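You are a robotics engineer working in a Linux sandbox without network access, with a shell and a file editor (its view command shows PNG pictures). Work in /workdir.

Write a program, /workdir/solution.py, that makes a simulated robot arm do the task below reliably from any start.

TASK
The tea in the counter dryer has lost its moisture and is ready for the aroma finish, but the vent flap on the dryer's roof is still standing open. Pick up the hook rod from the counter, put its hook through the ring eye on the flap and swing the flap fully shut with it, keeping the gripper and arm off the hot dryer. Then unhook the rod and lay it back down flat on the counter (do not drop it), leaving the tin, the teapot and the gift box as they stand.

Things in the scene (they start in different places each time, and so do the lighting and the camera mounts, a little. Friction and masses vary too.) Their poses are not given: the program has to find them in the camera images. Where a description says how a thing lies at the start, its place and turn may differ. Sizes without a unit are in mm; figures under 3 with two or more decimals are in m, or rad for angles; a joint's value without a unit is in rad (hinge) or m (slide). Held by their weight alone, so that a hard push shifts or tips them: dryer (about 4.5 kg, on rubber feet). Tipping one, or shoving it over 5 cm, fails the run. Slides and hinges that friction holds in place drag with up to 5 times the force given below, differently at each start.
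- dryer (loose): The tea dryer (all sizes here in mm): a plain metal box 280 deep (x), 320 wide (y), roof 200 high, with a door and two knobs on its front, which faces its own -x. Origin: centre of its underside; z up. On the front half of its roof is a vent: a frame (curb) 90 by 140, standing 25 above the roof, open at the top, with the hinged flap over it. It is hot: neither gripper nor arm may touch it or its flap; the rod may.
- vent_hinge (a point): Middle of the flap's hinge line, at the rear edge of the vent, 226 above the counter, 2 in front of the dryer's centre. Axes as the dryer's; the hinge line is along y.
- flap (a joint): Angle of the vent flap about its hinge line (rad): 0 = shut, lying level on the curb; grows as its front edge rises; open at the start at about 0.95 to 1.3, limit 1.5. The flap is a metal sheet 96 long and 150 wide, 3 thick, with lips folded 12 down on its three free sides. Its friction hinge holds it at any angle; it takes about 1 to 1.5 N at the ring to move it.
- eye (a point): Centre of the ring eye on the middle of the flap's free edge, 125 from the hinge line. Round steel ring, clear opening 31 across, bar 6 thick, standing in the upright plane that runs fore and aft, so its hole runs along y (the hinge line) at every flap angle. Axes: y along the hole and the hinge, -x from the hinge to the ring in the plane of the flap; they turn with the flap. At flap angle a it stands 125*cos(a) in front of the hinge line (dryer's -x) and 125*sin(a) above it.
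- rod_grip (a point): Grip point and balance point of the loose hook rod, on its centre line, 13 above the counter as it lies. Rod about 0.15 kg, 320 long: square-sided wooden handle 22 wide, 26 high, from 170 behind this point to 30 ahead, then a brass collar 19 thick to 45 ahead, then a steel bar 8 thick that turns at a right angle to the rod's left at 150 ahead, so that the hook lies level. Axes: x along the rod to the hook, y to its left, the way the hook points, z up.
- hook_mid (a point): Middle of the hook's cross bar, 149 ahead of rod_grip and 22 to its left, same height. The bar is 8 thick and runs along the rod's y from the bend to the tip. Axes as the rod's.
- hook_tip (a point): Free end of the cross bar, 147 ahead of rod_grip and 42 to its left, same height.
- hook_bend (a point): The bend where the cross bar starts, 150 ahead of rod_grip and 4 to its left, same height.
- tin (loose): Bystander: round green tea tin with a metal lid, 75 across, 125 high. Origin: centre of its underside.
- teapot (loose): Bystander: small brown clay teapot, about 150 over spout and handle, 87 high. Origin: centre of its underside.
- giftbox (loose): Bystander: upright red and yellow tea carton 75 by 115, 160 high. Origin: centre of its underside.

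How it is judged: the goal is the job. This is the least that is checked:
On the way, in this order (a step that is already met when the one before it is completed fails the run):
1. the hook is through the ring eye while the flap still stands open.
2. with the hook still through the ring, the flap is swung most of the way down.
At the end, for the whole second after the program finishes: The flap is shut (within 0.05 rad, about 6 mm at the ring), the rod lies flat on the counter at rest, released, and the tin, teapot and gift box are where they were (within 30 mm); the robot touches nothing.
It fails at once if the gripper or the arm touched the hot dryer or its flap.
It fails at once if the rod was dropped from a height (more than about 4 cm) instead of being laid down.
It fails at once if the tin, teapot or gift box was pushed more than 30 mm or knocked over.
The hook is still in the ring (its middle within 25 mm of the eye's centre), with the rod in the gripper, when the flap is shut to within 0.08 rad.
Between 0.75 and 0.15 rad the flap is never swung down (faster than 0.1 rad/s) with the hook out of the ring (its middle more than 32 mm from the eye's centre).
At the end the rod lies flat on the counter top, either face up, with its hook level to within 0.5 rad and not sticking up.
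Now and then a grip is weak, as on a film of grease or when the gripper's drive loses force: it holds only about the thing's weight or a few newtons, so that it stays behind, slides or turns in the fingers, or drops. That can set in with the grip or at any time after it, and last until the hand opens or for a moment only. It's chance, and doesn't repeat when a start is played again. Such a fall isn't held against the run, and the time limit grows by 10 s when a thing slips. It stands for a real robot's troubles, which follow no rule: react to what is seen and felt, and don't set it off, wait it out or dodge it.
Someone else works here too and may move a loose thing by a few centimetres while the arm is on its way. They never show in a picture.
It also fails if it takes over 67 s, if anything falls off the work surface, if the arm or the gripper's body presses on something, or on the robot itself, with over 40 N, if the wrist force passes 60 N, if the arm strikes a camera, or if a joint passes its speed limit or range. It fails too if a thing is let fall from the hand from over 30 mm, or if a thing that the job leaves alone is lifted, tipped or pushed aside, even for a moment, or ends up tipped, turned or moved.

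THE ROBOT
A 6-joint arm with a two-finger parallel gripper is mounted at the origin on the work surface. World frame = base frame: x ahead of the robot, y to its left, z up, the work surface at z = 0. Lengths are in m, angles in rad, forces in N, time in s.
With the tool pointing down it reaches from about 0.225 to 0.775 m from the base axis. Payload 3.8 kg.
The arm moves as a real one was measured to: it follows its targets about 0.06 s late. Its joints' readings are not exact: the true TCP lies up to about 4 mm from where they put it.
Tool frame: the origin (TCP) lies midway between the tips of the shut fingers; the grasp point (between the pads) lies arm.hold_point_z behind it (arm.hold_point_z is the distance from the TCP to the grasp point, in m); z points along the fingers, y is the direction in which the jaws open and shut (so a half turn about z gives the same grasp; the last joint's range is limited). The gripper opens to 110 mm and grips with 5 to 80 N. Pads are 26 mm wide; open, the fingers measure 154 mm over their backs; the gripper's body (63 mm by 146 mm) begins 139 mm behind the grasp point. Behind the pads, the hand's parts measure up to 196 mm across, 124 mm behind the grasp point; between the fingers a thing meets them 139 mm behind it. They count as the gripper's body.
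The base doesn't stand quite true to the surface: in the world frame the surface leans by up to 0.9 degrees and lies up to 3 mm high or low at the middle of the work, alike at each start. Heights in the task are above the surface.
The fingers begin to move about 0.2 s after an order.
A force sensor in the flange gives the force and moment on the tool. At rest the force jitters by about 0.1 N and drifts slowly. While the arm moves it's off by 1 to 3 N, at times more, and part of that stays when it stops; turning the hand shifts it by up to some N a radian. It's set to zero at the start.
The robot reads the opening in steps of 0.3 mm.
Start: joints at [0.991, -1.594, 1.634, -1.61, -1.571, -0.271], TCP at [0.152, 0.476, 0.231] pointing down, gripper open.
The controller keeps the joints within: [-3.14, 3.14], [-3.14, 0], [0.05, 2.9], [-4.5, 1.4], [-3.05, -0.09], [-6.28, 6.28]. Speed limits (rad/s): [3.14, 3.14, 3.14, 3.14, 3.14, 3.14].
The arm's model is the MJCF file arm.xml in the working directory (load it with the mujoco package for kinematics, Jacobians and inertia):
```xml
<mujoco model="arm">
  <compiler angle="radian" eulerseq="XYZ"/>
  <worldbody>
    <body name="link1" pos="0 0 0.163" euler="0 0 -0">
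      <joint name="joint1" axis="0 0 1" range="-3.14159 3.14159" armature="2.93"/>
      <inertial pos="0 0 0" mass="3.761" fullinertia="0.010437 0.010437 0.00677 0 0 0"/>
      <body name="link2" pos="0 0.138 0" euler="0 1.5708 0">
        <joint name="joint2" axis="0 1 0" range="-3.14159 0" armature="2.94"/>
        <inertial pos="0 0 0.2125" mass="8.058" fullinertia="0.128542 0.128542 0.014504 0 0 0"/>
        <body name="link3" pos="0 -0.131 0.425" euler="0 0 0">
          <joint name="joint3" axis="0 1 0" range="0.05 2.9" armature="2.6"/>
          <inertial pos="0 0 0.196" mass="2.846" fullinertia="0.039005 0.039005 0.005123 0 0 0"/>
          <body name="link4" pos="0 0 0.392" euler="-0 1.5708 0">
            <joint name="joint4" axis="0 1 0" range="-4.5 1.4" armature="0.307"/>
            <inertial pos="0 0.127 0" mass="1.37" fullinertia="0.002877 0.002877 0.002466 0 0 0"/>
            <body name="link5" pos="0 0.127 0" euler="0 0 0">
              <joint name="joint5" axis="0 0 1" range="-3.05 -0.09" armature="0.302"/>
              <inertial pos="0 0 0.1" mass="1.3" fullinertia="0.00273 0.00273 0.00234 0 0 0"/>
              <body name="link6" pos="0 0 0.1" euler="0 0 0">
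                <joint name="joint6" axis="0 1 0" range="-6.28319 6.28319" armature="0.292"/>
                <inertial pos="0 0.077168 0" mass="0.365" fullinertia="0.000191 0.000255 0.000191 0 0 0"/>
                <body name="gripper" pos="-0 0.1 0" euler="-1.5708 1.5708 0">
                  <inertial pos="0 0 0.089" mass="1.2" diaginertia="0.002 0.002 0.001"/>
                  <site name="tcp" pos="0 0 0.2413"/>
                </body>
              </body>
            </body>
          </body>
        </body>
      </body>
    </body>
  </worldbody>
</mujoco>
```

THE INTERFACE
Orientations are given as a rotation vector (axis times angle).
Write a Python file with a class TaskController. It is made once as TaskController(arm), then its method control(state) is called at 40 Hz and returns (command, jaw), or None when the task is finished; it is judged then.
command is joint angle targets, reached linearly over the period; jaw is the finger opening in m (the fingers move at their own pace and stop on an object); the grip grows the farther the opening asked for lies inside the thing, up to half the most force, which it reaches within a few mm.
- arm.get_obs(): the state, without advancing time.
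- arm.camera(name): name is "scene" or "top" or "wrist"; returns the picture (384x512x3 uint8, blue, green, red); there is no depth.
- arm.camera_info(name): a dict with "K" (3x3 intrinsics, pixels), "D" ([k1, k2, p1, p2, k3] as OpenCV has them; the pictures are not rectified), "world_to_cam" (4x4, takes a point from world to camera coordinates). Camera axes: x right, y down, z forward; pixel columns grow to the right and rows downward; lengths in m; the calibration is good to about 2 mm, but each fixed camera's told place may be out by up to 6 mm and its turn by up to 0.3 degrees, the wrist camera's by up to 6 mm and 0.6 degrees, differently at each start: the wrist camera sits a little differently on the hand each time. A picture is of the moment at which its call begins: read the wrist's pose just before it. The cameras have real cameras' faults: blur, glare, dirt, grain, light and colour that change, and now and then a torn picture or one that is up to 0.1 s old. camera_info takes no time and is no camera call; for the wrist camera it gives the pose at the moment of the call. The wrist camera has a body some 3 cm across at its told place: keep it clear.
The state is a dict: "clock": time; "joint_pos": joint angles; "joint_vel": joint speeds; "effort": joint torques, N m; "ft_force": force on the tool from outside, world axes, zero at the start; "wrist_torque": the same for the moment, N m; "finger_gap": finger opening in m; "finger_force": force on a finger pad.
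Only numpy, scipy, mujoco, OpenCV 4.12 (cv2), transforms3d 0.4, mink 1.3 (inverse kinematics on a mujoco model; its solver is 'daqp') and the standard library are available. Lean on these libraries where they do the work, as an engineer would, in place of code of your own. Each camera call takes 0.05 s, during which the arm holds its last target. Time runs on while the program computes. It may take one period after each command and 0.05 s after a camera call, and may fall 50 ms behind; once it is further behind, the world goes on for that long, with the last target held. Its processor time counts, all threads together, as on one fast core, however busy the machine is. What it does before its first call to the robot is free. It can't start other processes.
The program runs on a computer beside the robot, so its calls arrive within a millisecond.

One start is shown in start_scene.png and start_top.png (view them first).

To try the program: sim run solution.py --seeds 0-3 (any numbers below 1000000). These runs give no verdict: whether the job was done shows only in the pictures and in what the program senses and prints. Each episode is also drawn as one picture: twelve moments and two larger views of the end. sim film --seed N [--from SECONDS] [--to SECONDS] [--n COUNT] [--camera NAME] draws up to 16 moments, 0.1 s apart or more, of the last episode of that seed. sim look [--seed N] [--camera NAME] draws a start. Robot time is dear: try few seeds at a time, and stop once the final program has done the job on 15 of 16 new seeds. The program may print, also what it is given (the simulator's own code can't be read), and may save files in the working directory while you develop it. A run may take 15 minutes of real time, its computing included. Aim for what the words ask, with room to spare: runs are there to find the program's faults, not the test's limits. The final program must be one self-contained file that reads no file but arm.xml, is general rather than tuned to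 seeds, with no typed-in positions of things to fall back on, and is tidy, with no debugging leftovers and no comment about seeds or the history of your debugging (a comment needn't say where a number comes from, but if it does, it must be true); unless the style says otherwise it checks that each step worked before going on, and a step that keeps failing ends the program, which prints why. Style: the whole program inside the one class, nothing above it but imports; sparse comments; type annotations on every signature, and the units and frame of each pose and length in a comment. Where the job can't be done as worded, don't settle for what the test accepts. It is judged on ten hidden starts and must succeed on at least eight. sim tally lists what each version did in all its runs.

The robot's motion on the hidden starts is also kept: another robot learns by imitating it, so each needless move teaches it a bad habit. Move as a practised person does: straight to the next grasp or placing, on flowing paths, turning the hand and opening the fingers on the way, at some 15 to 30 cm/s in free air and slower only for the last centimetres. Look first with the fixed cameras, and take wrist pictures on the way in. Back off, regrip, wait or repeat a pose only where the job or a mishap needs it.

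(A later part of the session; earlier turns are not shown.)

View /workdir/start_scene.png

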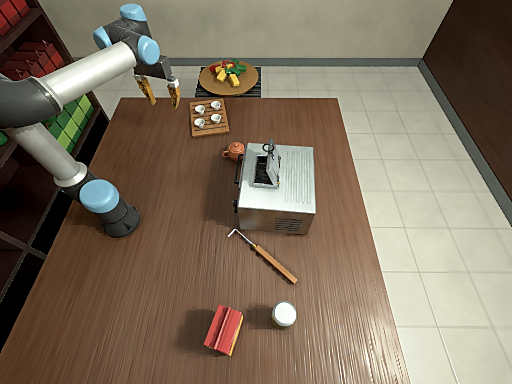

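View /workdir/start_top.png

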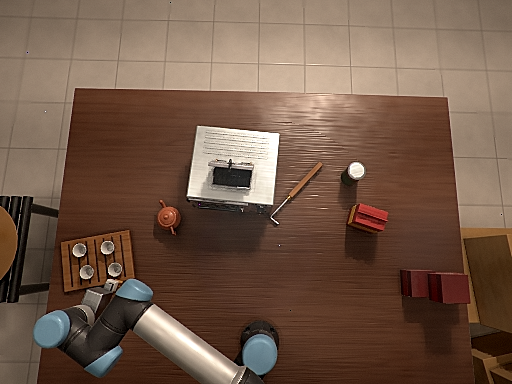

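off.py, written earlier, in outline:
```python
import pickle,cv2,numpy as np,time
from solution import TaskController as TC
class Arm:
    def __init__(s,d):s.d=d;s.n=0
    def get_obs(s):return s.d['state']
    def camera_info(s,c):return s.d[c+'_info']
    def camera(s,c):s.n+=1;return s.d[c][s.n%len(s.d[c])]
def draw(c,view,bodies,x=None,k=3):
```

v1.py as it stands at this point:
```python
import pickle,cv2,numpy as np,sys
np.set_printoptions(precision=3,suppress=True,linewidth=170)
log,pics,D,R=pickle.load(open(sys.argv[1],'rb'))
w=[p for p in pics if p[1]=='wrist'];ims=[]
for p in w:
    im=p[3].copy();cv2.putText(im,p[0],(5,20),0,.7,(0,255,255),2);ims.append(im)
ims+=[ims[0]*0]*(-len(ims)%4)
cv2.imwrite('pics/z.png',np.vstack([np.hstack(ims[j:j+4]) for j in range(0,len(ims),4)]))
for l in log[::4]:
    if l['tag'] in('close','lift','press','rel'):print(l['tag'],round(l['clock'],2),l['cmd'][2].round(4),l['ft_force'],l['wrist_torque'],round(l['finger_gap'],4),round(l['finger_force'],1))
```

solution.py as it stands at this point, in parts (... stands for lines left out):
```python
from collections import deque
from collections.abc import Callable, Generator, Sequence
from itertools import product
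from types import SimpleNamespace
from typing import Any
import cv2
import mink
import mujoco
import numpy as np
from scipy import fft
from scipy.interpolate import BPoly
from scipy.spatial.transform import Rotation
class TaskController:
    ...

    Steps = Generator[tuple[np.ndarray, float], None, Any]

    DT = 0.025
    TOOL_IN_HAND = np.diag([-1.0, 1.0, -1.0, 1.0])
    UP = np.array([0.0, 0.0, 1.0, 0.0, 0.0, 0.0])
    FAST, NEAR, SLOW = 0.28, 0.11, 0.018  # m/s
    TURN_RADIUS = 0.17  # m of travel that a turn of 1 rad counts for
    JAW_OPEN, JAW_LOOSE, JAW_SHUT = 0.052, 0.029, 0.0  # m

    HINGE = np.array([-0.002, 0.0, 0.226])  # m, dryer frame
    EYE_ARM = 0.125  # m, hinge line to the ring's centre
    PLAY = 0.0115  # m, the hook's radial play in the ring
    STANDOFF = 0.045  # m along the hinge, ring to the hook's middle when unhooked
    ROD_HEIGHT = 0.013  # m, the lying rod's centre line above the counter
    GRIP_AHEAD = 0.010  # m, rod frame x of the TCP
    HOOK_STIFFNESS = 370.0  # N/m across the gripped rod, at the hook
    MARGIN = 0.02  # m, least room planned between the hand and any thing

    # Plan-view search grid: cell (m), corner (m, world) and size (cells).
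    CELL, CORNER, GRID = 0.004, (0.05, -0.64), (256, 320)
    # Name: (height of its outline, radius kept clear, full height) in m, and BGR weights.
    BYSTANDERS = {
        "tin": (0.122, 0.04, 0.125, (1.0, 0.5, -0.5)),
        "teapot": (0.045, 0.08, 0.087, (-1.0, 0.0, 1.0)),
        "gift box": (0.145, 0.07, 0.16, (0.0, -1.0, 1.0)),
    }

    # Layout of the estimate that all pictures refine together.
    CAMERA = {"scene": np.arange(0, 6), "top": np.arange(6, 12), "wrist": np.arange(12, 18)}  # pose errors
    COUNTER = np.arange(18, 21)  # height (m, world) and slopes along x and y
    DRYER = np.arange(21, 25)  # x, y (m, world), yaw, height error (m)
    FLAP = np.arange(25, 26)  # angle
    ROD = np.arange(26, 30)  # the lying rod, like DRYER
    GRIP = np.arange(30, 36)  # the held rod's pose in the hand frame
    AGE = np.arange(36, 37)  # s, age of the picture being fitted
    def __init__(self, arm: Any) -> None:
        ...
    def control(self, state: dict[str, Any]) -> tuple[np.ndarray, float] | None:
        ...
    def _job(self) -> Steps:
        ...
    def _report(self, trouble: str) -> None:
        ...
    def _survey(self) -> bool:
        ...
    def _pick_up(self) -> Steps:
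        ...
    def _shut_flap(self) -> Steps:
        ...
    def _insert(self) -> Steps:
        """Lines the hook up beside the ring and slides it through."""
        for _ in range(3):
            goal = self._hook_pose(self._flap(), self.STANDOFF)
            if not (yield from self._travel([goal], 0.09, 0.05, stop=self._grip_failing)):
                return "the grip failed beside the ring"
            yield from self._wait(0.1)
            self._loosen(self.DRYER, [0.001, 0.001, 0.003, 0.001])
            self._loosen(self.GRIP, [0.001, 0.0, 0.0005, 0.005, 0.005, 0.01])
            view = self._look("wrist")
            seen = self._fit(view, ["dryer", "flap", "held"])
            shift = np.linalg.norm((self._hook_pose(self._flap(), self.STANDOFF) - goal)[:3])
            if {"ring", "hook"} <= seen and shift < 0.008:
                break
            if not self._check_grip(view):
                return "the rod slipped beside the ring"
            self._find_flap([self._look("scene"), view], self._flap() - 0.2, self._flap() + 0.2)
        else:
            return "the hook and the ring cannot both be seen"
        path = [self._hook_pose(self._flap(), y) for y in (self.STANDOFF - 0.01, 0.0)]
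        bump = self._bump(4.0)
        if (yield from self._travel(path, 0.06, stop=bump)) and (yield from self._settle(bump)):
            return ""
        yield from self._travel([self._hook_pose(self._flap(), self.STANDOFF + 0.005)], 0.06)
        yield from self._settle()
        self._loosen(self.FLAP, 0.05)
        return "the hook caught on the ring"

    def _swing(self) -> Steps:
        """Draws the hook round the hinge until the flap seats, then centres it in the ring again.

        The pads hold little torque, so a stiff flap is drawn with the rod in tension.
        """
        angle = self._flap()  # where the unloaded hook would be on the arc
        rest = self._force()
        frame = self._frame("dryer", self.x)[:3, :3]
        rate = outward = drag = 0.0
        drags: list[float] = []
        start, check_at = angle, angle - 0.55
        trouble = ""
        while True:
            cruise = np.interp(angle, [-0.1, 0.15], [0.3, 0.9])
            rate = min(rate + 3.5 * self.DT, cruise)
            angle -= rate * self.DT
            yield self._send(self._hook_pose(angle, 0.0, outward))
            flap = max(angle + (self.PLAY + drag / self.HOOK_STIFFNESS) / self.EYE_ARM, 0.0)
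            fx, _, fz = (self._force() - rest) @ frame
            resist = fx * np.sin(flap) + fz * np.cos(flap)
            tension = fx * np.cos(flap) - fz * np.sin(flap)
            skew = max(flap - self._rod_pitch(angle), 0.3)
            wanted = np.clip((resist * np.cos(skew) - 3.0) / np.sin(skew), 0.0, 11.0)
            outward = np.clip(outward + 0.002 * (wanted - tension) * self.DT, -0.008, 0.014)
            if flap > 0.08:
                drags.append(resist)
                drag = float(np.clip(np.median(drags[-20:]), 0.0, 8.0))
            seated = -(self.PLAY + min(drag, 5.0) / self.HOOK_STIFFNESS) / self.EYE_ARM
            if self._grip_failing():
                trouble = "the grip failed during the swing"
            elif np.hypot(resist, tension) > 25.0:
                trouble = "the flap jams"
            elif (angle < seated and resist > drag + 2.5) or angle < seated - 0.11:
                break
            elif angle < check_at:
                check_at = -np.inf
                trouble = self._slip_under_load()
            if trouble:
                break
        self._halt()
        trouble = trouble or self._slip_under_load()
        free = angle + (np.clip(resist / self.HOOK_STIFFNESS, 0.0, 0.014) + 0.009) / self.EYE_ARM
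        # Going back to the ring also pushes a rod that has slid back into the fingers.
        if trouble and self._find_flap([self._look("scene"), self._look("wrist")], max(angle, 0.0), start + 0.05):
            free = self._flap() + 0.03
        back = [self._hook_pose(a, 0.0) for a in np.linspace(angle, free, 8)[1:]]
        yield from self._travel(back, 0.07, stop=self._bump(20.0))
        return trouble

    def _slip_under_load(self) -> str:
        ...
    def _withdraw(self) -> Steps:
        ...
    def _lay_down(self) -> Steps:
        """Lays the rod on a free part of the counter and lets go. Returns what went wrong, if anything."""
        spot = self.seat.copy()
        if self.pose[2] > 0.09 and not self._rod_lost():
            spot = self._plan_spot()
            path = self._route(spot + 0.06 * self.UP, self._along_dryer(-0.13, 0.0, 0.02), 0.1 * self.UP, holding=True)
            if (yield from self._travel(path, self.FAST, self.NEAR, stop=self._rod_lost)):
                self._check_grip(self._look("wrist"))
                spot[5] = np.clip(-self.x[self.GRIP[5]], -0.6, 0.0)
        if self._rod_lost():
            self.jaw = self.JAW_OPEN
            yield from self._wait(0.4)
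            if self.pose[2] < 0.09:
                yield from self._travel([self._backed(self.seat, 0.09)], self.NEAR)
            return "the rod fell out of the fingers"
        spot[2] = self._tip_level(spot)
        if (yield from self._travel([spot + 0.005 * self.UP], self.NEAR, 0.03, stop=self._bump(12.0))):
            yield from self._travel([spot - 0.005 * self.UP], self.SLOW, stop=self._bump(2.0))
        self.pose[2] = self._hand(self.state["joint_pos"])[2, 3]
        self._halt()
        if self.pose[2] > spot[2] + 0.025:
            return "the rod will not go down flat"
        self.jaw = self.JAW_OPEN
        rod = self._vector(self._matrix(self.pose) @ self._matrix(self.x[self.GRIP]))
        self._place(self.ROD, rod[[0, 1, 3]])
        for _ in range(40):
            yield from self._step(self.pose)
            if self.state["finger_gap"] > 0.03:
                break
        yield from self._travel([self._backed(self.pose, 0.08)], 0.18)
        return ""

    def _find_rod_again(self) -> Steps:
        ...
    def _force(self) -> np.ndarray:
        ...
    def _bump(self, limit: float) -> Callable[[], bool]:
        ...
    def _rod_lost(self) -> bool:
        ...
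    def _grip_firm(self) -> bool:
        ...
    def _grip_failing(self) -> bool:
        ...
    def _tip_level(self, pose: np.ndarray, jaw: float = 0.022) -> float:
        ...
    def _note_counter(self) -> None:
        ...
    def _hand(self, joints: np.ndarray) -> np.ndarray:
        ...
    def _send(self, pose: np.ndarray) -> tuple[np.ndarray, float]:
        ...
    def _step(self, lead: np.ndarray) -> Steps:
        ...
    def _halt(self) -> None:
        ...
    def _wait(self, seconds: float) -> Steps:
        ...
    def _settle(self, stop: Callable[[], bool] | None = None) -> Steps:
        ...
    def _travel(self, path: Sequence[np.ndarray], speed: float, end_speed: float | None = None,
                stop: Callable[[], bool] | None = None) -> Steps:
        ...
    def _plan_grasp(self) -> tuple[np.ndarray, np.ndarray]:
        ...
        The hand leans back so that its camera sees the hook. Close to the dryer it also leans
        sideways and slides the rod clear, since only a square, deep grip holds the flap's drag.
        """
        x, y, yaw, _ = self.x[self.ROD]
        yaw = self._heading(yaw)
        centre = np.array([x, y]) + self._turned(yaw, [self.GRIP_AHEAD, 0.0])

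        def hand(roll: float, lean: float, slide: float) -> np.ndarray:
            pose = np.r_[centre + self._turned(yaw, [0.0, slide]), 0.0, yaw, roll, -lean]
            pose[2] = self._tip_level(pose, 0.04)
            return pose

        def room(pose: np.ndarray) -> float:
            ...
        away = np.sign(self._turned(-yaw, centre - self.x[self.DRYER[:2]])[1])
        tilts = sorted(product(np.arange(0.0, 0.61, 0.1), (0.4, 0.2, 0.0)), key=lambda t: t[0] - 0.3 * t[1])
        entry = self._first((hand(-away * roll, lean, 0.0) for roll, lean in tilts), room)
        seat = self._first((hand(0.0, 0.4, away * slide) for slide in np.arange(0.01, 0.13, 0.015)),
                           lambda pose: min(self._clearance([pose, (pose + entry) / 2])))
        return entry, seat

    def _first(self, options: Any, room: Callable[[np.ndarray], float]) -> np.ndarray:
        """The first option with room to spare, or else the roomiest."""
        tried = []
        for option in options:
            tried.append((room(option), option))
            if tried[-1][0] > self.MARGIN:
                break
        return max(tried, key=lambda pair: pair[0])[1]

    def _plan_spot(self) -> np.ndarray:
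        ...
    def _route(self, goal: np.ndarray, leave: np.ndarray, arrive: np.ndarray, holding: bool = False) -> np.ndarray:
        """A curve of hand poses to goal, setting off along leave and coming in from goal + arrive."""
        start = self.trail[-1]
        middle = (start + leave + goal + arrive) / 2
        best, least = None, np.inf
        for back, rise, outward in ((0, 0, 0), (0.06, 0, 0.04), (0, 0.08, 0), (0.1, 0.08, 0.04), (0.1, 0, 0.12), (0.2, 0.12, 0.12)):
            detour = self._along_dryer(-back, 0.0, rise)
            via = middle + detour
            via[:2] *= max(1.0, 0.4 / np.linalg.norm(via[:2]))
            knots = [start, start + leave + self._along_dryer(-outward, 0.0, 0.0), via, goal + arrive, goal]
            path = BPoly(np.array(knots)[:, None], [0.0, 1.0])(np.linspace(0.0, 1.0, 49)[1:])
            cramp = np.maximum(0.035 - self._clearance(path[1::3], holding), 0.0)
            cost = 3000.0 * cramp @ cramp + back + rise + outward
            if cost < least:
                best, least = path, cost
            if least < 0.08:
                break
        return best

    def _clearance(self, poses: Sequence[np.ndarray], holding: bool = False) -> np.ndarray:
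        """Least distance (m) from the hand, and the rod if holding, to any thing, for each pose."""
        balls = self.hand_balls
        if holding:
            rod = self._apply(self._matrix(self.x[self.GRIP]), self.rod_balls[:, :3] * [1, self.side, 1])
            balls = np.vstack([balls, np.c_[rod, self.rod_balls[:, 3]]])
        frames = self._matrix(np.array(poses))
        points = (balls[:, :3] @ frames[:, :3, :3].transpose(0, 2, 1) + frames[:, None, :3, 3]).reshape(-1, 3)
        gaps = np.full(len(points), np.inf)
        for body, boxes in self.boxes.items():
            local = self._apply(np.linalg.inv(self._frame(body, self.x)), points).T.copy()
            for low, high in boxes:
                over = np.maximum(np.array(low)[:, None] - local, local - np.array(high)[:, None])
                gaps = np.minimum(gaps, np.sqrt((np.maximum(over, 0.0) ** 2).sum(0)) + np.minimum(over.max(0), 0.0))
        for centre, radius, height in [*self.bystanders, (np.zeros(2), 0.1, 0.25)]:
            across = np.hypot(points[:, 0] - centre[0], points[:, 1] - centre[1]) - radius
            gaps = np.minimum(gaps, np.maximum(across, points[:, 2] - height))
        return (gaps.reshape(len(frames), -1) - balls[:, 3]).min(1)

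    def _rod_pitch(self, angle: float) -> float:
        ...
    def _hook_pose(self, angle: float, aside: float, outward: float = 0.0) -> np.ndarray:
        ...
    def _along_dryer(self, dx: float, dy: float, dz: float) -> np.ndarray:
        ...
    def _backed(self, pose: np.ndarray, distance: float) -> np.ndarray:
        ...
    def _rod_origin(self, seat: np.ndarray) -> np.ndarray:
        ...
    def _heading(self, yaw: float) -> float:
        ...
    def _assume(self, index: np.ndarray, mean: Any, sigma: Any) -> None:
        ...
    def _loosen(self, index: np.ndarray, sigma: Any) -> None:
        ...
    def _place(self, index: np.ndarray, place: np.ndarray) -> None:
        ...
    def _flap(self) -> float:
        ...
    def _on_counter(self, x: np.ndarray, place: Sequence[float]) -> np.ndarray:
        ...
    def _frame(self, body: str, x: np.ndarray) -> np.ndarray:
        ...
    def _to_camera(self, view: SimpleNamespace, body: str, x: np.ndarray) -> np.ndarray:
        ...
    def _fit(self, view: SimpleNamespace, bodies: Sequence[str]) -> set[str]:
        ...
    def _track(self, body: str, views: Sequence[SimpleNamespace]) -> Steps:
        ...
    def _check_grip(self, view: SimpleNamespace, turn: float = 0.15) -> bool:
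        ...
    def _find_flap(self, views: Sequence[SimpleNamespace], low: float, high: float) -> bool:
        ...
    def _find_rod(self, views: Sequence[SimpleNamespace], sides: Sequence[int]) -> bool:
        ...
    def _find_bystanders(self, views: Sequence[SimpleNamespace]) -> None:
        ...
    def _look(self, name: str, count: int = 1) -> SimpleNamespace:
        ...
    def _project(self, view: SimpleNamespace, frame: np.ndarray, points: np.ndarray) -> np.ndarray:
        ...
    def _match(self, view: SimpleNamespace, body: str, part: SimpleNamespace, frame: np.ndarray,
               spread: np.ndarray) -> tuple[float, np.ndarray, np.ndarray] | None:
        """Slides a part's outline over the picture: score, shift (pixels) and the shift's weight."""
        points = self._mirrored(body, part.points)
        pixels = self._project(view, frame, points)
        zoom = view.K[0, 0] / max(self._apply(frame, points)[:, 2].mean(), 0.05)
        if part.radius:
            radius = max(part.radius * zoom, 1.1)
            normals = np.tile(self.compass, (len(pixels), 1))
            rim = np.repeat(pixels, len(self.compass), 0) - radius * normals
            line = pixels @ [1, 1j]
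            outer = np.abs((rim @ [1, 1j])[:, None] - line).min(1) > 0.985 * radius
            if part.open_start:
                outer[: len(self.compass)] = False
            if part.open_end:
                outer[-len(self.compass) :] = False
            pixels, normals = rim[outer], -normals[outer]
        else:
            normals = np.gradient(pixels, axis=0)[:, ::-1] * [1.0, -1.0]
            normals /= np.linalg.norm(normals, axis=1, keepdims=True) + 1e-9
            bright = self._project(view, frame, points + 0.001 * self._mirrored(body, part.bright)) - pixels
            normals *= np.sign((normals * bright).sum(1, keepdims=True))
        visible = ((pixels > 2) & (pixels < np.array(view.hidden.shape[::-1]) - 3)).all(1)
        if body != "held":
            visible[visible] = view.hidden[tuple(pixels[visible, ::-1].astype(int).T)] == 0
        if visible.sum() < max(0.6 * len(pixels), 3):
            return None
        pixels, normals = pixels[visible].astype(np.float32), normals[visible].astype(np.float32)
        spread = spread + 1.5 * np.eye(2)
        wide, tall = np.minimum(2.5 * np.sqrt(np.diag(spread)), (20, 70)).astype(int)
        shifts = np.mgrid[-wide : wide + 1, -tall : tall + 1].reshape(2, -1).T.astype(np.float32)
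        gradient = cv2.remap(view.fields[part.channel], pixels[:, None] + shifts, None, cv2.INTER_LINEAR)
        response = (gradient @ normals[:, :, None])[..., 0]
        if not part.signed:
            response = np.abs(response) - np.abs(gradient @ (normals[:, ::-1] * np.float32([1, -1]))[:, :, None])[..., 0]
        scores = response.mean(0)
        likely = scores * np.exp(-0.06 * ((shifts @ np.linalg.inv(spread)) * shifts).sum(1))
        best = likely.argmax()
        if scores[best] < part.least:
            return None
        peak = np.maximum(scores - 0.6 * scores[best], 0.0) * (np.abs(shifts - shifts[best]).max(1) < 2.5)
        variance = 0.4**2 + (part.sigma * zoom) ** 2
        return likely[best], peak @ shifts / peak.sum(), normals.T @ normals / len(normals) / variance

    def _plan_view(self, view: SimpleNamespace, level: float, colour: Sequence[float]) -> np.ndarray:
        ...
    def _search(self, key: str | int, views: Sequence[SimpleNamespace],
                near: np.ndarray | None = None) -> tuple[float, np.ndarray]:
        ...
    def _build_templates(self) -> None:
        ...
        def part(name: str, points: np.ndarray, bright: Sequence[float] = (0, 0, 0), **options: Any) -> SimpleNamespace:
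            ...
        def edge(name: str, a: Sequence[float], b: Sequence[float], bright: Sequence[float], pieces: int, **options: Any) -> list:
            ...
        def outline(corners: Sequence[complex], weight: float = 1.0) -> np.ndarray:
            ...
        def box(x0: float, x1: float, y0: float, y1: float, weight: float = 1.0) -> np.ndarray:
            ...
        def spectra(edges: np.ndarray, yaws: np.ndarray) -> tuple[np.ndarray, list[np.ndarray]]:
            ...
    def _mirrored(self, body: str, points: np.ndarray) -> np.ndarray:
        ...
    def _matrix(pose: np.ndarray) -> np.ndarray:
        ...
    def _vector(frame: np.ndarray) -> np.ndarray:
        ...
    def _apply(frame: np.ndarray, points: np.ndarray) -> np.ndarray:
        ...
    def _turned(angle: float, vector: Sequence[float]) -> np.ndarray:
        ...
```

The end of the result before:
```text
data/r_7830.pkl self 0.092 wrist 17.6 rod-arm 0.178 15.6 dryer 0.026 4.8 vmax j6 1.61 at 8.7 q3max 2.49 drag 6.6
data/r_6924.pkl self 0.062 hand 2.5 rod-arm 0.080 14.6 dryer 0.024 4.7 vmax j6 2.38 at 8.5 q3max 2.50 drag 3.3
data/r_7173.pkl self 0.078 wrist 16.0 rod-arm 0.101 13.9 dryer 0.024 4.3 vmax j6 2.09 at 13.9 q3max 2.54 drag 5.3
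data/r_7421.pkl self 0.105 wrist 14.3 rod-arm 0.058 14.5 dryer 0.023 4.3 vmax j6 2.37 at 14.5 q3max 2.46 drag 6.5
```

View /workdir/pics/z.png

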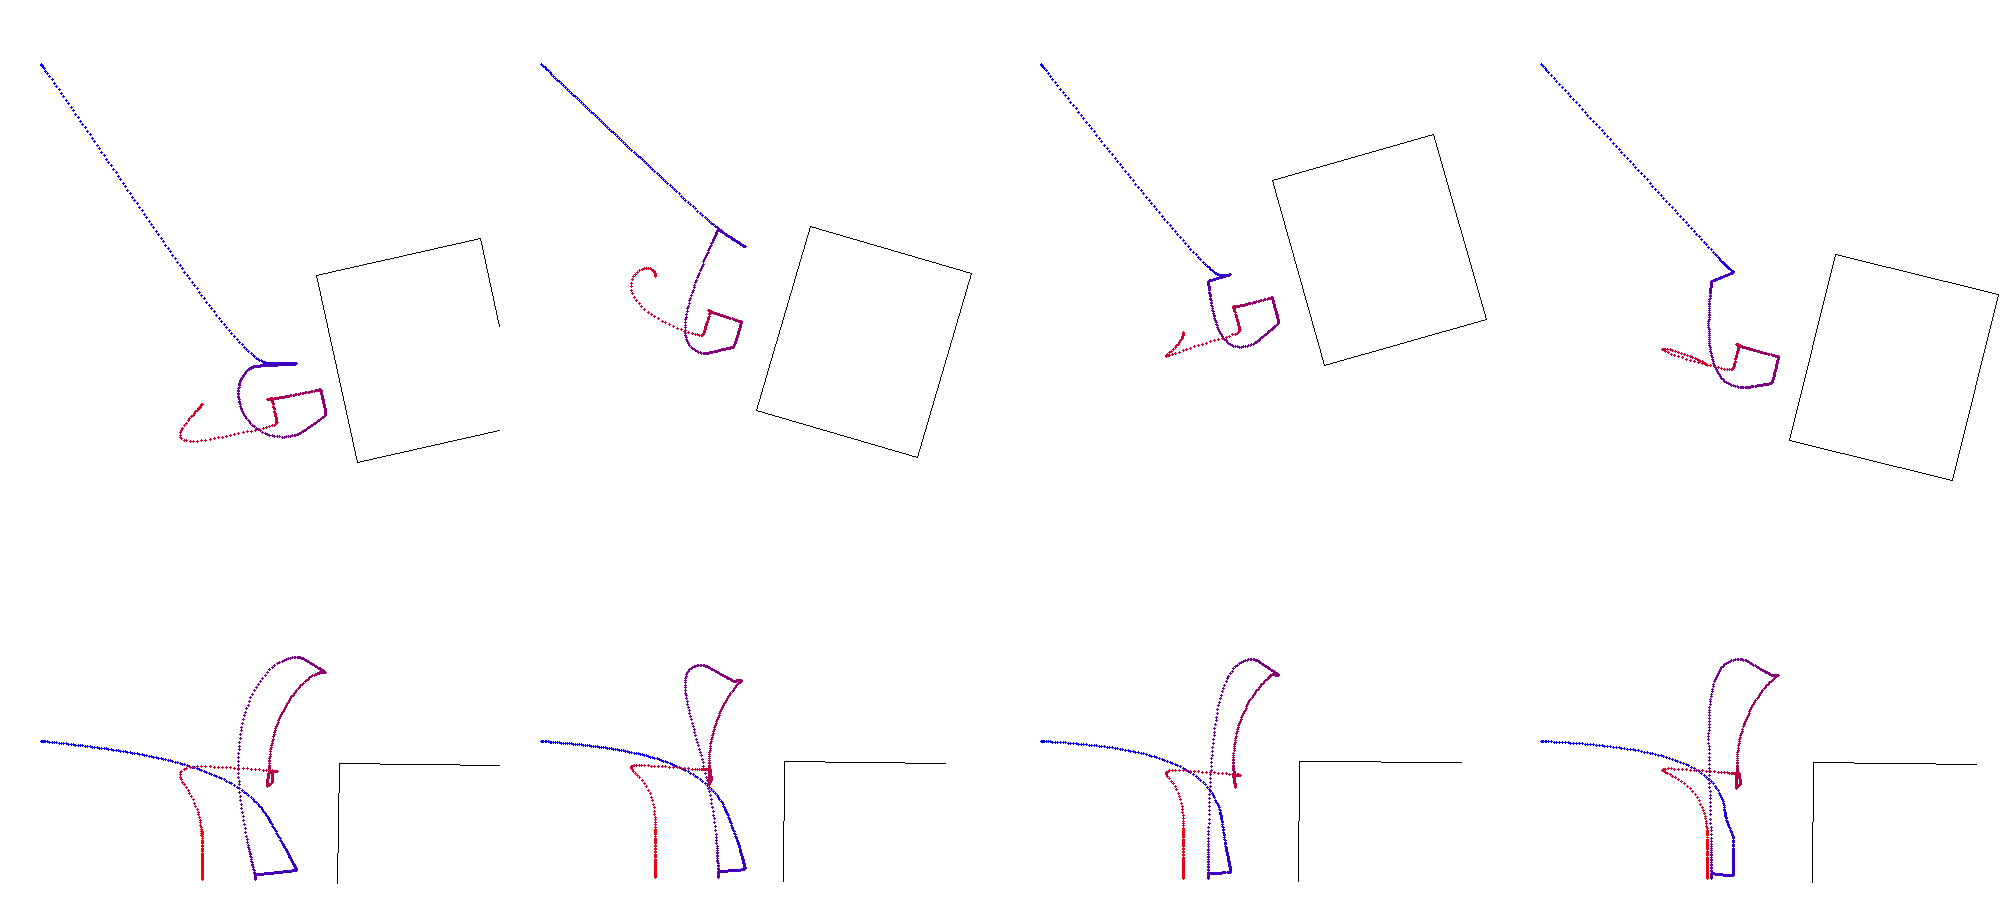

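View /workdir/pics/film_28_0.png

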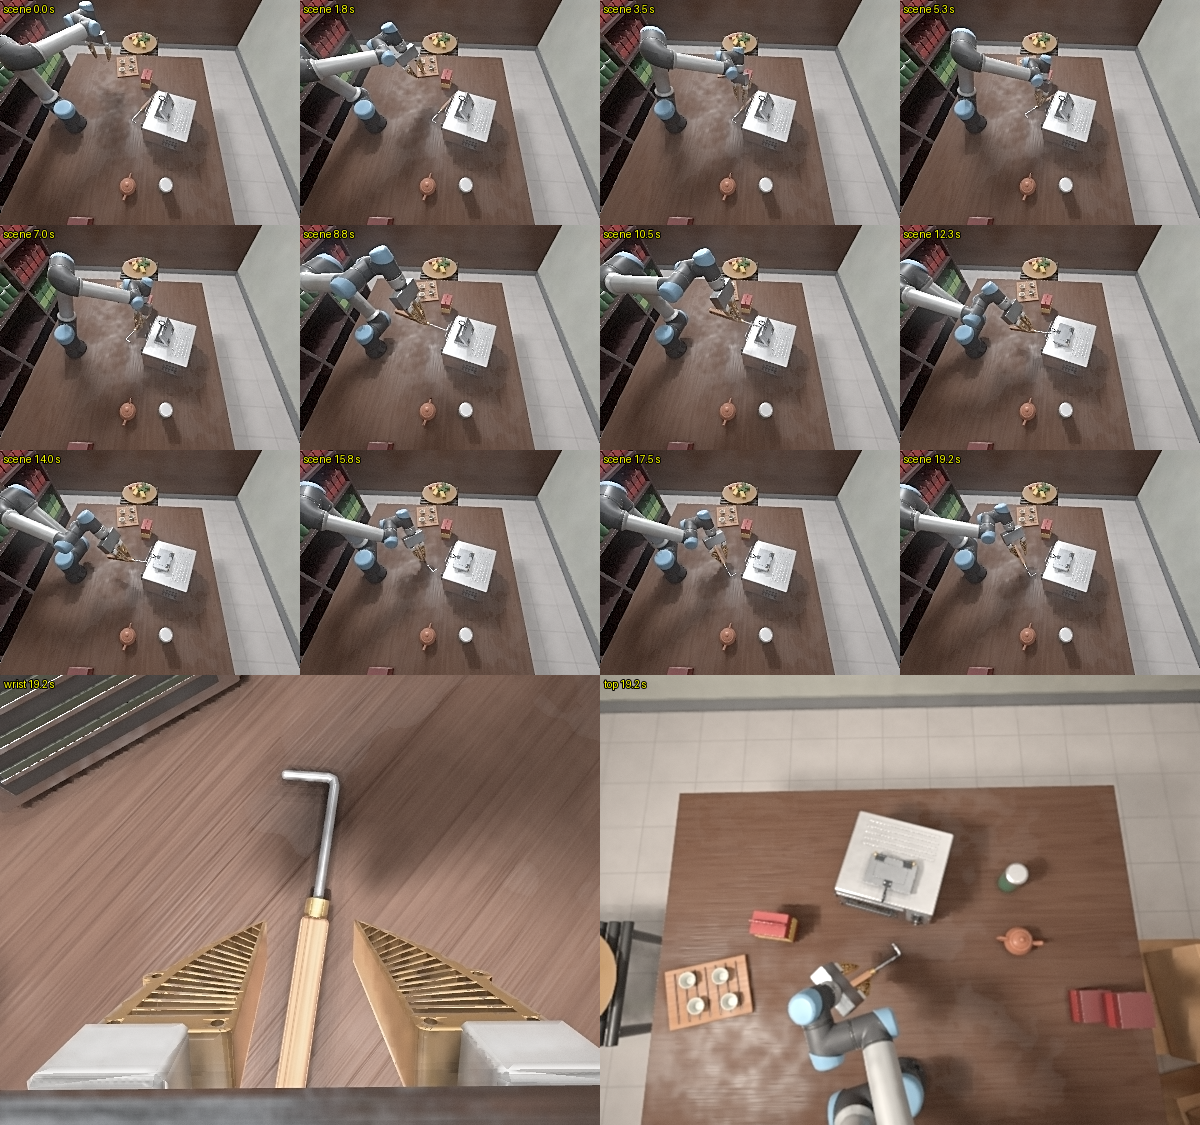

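```bash
cd /workdir; cp solution.py old1.py; python - <<'E'
s=open('solution.py').read()
def rep(a,b):
    global s
    assert s.count(a)==1,(s.count(a),a);s=s.replace(a,b)
def block(a,b,new):
    global s
    i=s.index(a);j=s.index(b,i);s=s[:i]+new+s[j:]
rep("0.16, (0.0, -1.0, 1.0))","0.16, (1.0, -2.0, 1.0))")
rep("TURN_RADIUS = 0.17","TURN_RADIUS = 0.2")
rep("GRIP_AHEAD = 0.010","GRIP_AHEAD = 0.012")
rep("""        if not part.signed:
            response = np.abs(response) - np.abs(gradient @ (normals[:, ::-1] * np.float32([1, -1]))[:, :, None])[..., 0]
        scores = response.mean(0)
""","""        if part.signed:
            scores = response.mean(0)
        else:
            # Shiny steel may be lighter or darker than its background, but must show on every side.
            response = np.abs(response) - np.abs(gradient @ (normals[:, ::-1] * np.float32([1, -1]))[:, :, None])[..., 0]
            facing = np.round(np.arctan2(*normals.T) / (np.pi / 2)) % 4
            sides = [response[facing == side] for side in np.unique(facing)]
            scores = np.exp(sum(len(side) * np.log(np.maximum(side.mean(0), 0.0) + 0.1) for side in sides) / len(response)) - 0.1
""")
block("        start = self.trail[-1]\n        middle","    def _clearance",'''        start = self.trail[-1]
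        middle = (start + leave + goal + arrive) / 2
        middle[:2] *= max(1.0, 0.34 / np.linalg.norm(middle[:2]))
        room = self._clearance([start, goal], holding)
        best, least = None, np.inf
        for outward, back, rise in product((0.0, 0.05, 0.12), (0.0, 0.08, 0.18), (0.0, 0.08)):
            knots = [start, start + leave + self._along_dryer(-outward, 0.0, 0.0),
                     middle + self._along_dryer(-back, 0.0, rise), goal + arrive, goal]
            path = BPoly(np.array(knots)[:, None], [0.0, 1.0])(np.linspace(0.0, 1.0, 49)[1:])
            cost = np.linalg.norm(np.diff(path[:, :3], axis=0), axis=1).sum() + 0.1 * (outward + back + rise)
            if cost < least:
                ends = np.linalg.norm(path[1::3, None, :3] - [start[:3], goal[:3]], axis=-1)
                wanted = np.minimum((room + 0.1 * ends).min(1), 0.035)
                cramp = np.maximum(wanted - self._clearance(path[1::3], holding), 0.0)
                cost += 500.0 * cramp @ cramp
                if cost < least:
                    best, least = path, cost
        return best

''')
rep("self._along_dryer(-0.13, 0.0, 0.02), 0.1 * self.UP","self._along_dryer(-0.05, 0.0, 0.02), 0.08 * self.UP")
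block("        def hand(roll","    def _first",'''        def hand(roll: float, lean: float, slide: float = 0.0, turn: float = 0.0) -> np.ndarray:
            pose = np.r_[centre + self._turned(yaw, [0.0, slide]), 0.0, yaw + turn, roll, -lean]
            pose[2] = self._tip_level(pose, 0.04)
            return pose

        def room(pose: np.ndarray) -> float:
            return min(self._clearance([self._backed(pose, h) for h in (0.0, 0.05, 0.1)]))

        def sliding_room(pose: np.ndarray) -> float:
            rod = self._matrix(np.r_[self._rod_origin(pose), self.ROD_HEIGHT, pose[3], 0.0, 0.0])
            return min(*self._clearance([pose, (pose + entry) / 2]), self._gaps(rod[None], self._rod_balls())[0])

        for lean in (0.5, 0.42, 0.34):
            if room(pose := hand(0.0, lean)) > self.MARGIN:
                return pose, pose
        away = np.sign(self._turned(-yaw, centre - self.x[self.DRYER[:2]])[1])
        tilts = sorted(product(np.arange(0.0, 0.61, 0.1), (0.4, 0.2, 0.0)), key=lambda t: t[0] - 0.3 * t[1])
        entry = self._first((hand(-away * roll, lean) for roll, lean in tilts), room)
        slides = sorted(product(np.arange(0.01, 0.12, 0.015), (0.0, 0.25, -0.25)), key=lambda s: s[0] + 0.15 * abs(s[1]))
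        return entry, self._first((hand(0.0, 0.42, away * slide, turn) for slide, turn in slides), sliding_room)

''')
rep('''            rod = self._apply(self._matrix(self.x[self.GRIP]), self.rod_balls[:, :3] * [1, self.side, 1])
            balls = np.vstack([balls, np.c_[rod, self.rod_balls[:, 3]]])
        frames = self._matrix(np.array(poses))
''','''            rod = self._rod_balls()
            rod[:, :3] = self._apply(self._matrix(self.x[self.GRIP]), rod[:, :3])
            balls = np.vstack([balls, rod])
        return self._gaps(self._matrix(np.array(poses)), balls)

    def _rod_balls(self) -> np.ndarray:
        return self.rod_balls * [1, self.side, 1, 1]

    def _gaps(self, frames: np.ndarray, balls: np.ndarray) -> np.ndarray:
        """Least distance (m) from a set of balls to any thing, for each world frame that carries them."""
''')
rep('''            goal = self._hook_pose(self._flap(), self.STANDOFF)
            if not''','''            goal = self._hook_pose(self._flap(), self.STANDOFF + 0.005)
            if not''')
rep("self._travel([goal], 0.09, 0.05, stop","self._travel([goal + 0.01 * self.UP], 0.1, 0.05, stop")
rep("(self._hook_pose(self._flap(), self.STANDOFF) - goal)","(self._hook_pose(self._flap(), self.STANDOFF + 0.005) - goal)")
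rep("for y in (self.STANDOFF - 0.01, 0.0)]","for y in (self.STANDOFF - 0.008, 0.0)]")
rep("self._travel(path, 0.06, stop=bump)","self._travel(path, 0.07, stop=bump)")
rep("np.interp(angle, [-0.1, 0.15], [0.3, 0.9])","np.interp(angle, [-0.13, 0.1], [0.35, 0.95])")
open('solution.py','w').write(s)
E
OMP_NUM_THREADS=1 python off.py | cut -d' ' -f1,2,14- | grep -v 'slide 0.000'; cp pics/z2.png pics/z3.png
cat > hookeval.py <<'E'
import sys,pickle,cv2,numpy as np,glob
from off import *
import old1
def mkview(c,vd):
    class A:
        def get_obs(s):return dict(joint_pos=np.array([0,-1,1,-1,-1.,0]),joint_vel=np.zeros(6),finger_gap=.02)
        def camera_info(s,n):return {k:vd[k] for k in('K','D','world_to_cam')}
        def camera(s,n):return vd['image']
    c.arm=A();v=c._look(vd['name']);v.drift=vd['drift'];v.hidden=vd['hidden'].astype(np.float32);return v
if __name__=='__main__':
  cs=[old1.TaskController(None),TC(None)];rows=[]
  for f in sys.argv[1:]:
    r=pickle.load(open(f,'rb'));done=set();row=[]
    for q in r['fits']:
        if 'held' in q['bodies'] and q['view'] not in done:
            done.add(q['view'])
            for c,col in zip(cs,((0,0,255),(0,255,0))):
                c.hand_to_camera=r['h2c'];v=mkview(c,r['views'][q['view']]);T=c._to_camera(v,'held',q['x0']);p=c.parts['held'][0]
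                if c is cs[0]:im=cv2.resize(v.image[:110,180:290].astype(np.uint8),None,fx=3,fy=3,interpolation=cv2.INTER_CUBIC)
                m=c._match(v,'held',p,T,np.diag([2,150.]))
                if m:
                    for u in (c._project(v,T,p.points)+m[1])[::2]:cv2.circle(im,tuple(((u-[180,0]+.5)*3).astype(int).tolist()),2 if c is cs[0] else 1,col,-1)
                    cv2.putText(im,'%.2f'%m[0],(5,300+col[1]//10),0,.7,col,2)
            row.append(im)
    rows.append(np.hstack((row+[im*0]*6)[:6]))
  cv2.imwrite('pics/z.png',np.vstack(rows))
E
python hookeval.py data/r_7830.pkl data/r_6924.pkl data/r_7173.pkl data/r_7421.pkl
python - <<'E'
import pickle,numpy as np
np.set_printoptions(precision=4,suppress=True)
for l in pickle.load(open('/workdir/data/r_6924.pkl','rb'))['log'][-70:-20:2]:print(l['clock'],l['cmd'][2:],l['ft_force'],l['finger_gap'])
E
```

View /workdir/pics/z.png

View /workdir/pics/z3.png

```text
0 True [ 0.5    0.177 -2.16   0.   ] [ 0.001 -0.008  0.016] tilt [ 0.3 -0.4] slide 0.070 [0.02  0.027] t 0.15 0.011
1 True [ 0.474  0.12   1.863 -0.   ] [-0.001 -0.009  0.011] tilt [-0.2 -0.4] slide 0.040 [0.021 0.032] t 0.15 0.004
4 True  0.087  1.455 -0.   ] [-0.002 -0.007  0.007] tilt [-0.2 -0.4] slide 0.040 [0.024 0.035] t 0.15 0.004
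6 True 0.58   0.112 -2.278  0.   ] [-0.002 -0.008  0.007] tilt [ 0.6 -0.2] slide 0.010 [0.02  0.023] t 0.15 0.008
9 True 1.249 0.   ] [ 0.002 -0.005  0.01 ] tilt [-0.3 -0.4] slide 0.025 [0.029 0.029] t 0.15 0.007
13 True [ 0.465  0.248  2.076 -0.   ] [ 0.001 -0.006  0.012] tilt [-0. -0.] slide 0.055 [0.036 0.029] t 0.16 0.005
14 True 0.581 -0.029  1.634  0.   ] [-0.002 -0.014  0.009] tilt [-0.5 -0.4] slide 0.070 [0.022 0.026] t 0.15 0.010
16.1417 [ 0.0194 -0.8621  0.     -0.3631] [ 3.0433 -8.986   0.4965] 0.019941999999999998
16.1917 [ 0.0178 -0.8621  0.     -0.3615] [ 3.5829 -9.1065  0.3326] 0.019941999999999998
16.2417 [ 0.0163 -0.8621  0.     -0.36  ] [ 2.7827 -9.2821  0.9533] 0.019941999999999998
16.2917 [ 0.0148 -0.8621  0.     -0.3585] [ 2.6775 -9.2704  0.6936] 0.019941999999999998
16.3417 [ 0.0133 -0.8621  0.     -0.357 ] [ 2.8056 -9.4457  0.7376] 0.019941999999999998
16.3917 [ 0.0119 -0.8621  0.     -0.3557] [ 2.4638 -9.3772  0.7576] 0.019941999999999998
16.4417 [ 0.0106 -0.8621  0.     -0.3546] [ 2.5694 -9.3736  0.3386] 0.019941999999999998
16.4917 [ 0.0095 -0.8621  0.     -0.3539] [ 3.1898 -9.0919  0.3697] 0.019941999999999998
16.5417 [ 0.0086 -0.8621  0.     -0.3535] [ 2.952  -9.0546  0.4236] 0.019941999999999998
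16.5917 [ 0.0076 -0.8621  0.     -0.3534] [ 2.7874 -9.2477  0.5365] 0.019941999999999998
16.6417 [ 0.0068 -0.8621  0.     -0.3534] [ 2.6777 -8.6449  1.0112] 0.019941999999999998
16.6917 [ 0.0059 -0.8621  0.     -0.3534] [ 2.3613 -8.6378  0.8113] 0.019941999999999998
16.7417 [ 0.005  -0.8621  0.     -0.3534] [ 2.8539 -9.1127  1.1625] 0.019941999999999998
16.7917 [ 0.0041 -0.8621  0.     -0.3534] [ 2.8488 -9.4435  0.5106] 0.019941999999999998
16.8417 [ 0.0044 -0.8621  0.     -0.3534] [-0.5216 -8.8893  8.9633] 0.019941999999999998
16.8917 [ 0.0044 -0.8621  0.     -0.3534] [ 3.6199 -9.4985  4.3507] 0.019941999999999998
16.9417 [ 0.0044 -0.8621  0.     -0.3534] [ 2.9456 -9.4016  1.9376] 0.019941999999999998
16.9917 [ 0.0044 -0.8621  0.     -0.3534] [ 3.409  -9.5078  2.3458] 0.019941999999999998
17.0417 [ 0.0044 -0.8621  0.     -0.3534] [ 3.0141 -9.5495  2.4975] 0.019941999999999998
17.0917 [ 0.0044 -0.8621  0.     -0.3534] [ 3.074  -9.3797  2.4673] 0.029067999999999997
17.1417 [ 0.0045 -0.8621  0.     -0.3534] [ 3.1664 -9.0175  2.1975] 0.042926
17.1917 [ 0.0055 -0.8621  0.     -0.3534] [ 3.081  -9.3249  2.0093] 0.04901
17.2417 [ 0.0083 -0.8621  0.     -0.3534] [ 3.1758 -9.285   1.321 ] 0.05103799999999999
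17.2917 [ 0.0134 -0.8621  0.     -0.3534] [ 2.9402 -9.5929  0.2691] 0.051713999999999996
17.3417 [ 0.0206 -0.8621  0.     -0.3534] [ 3.0587 -9.4    -0.3788] 0.051713999999999996
```

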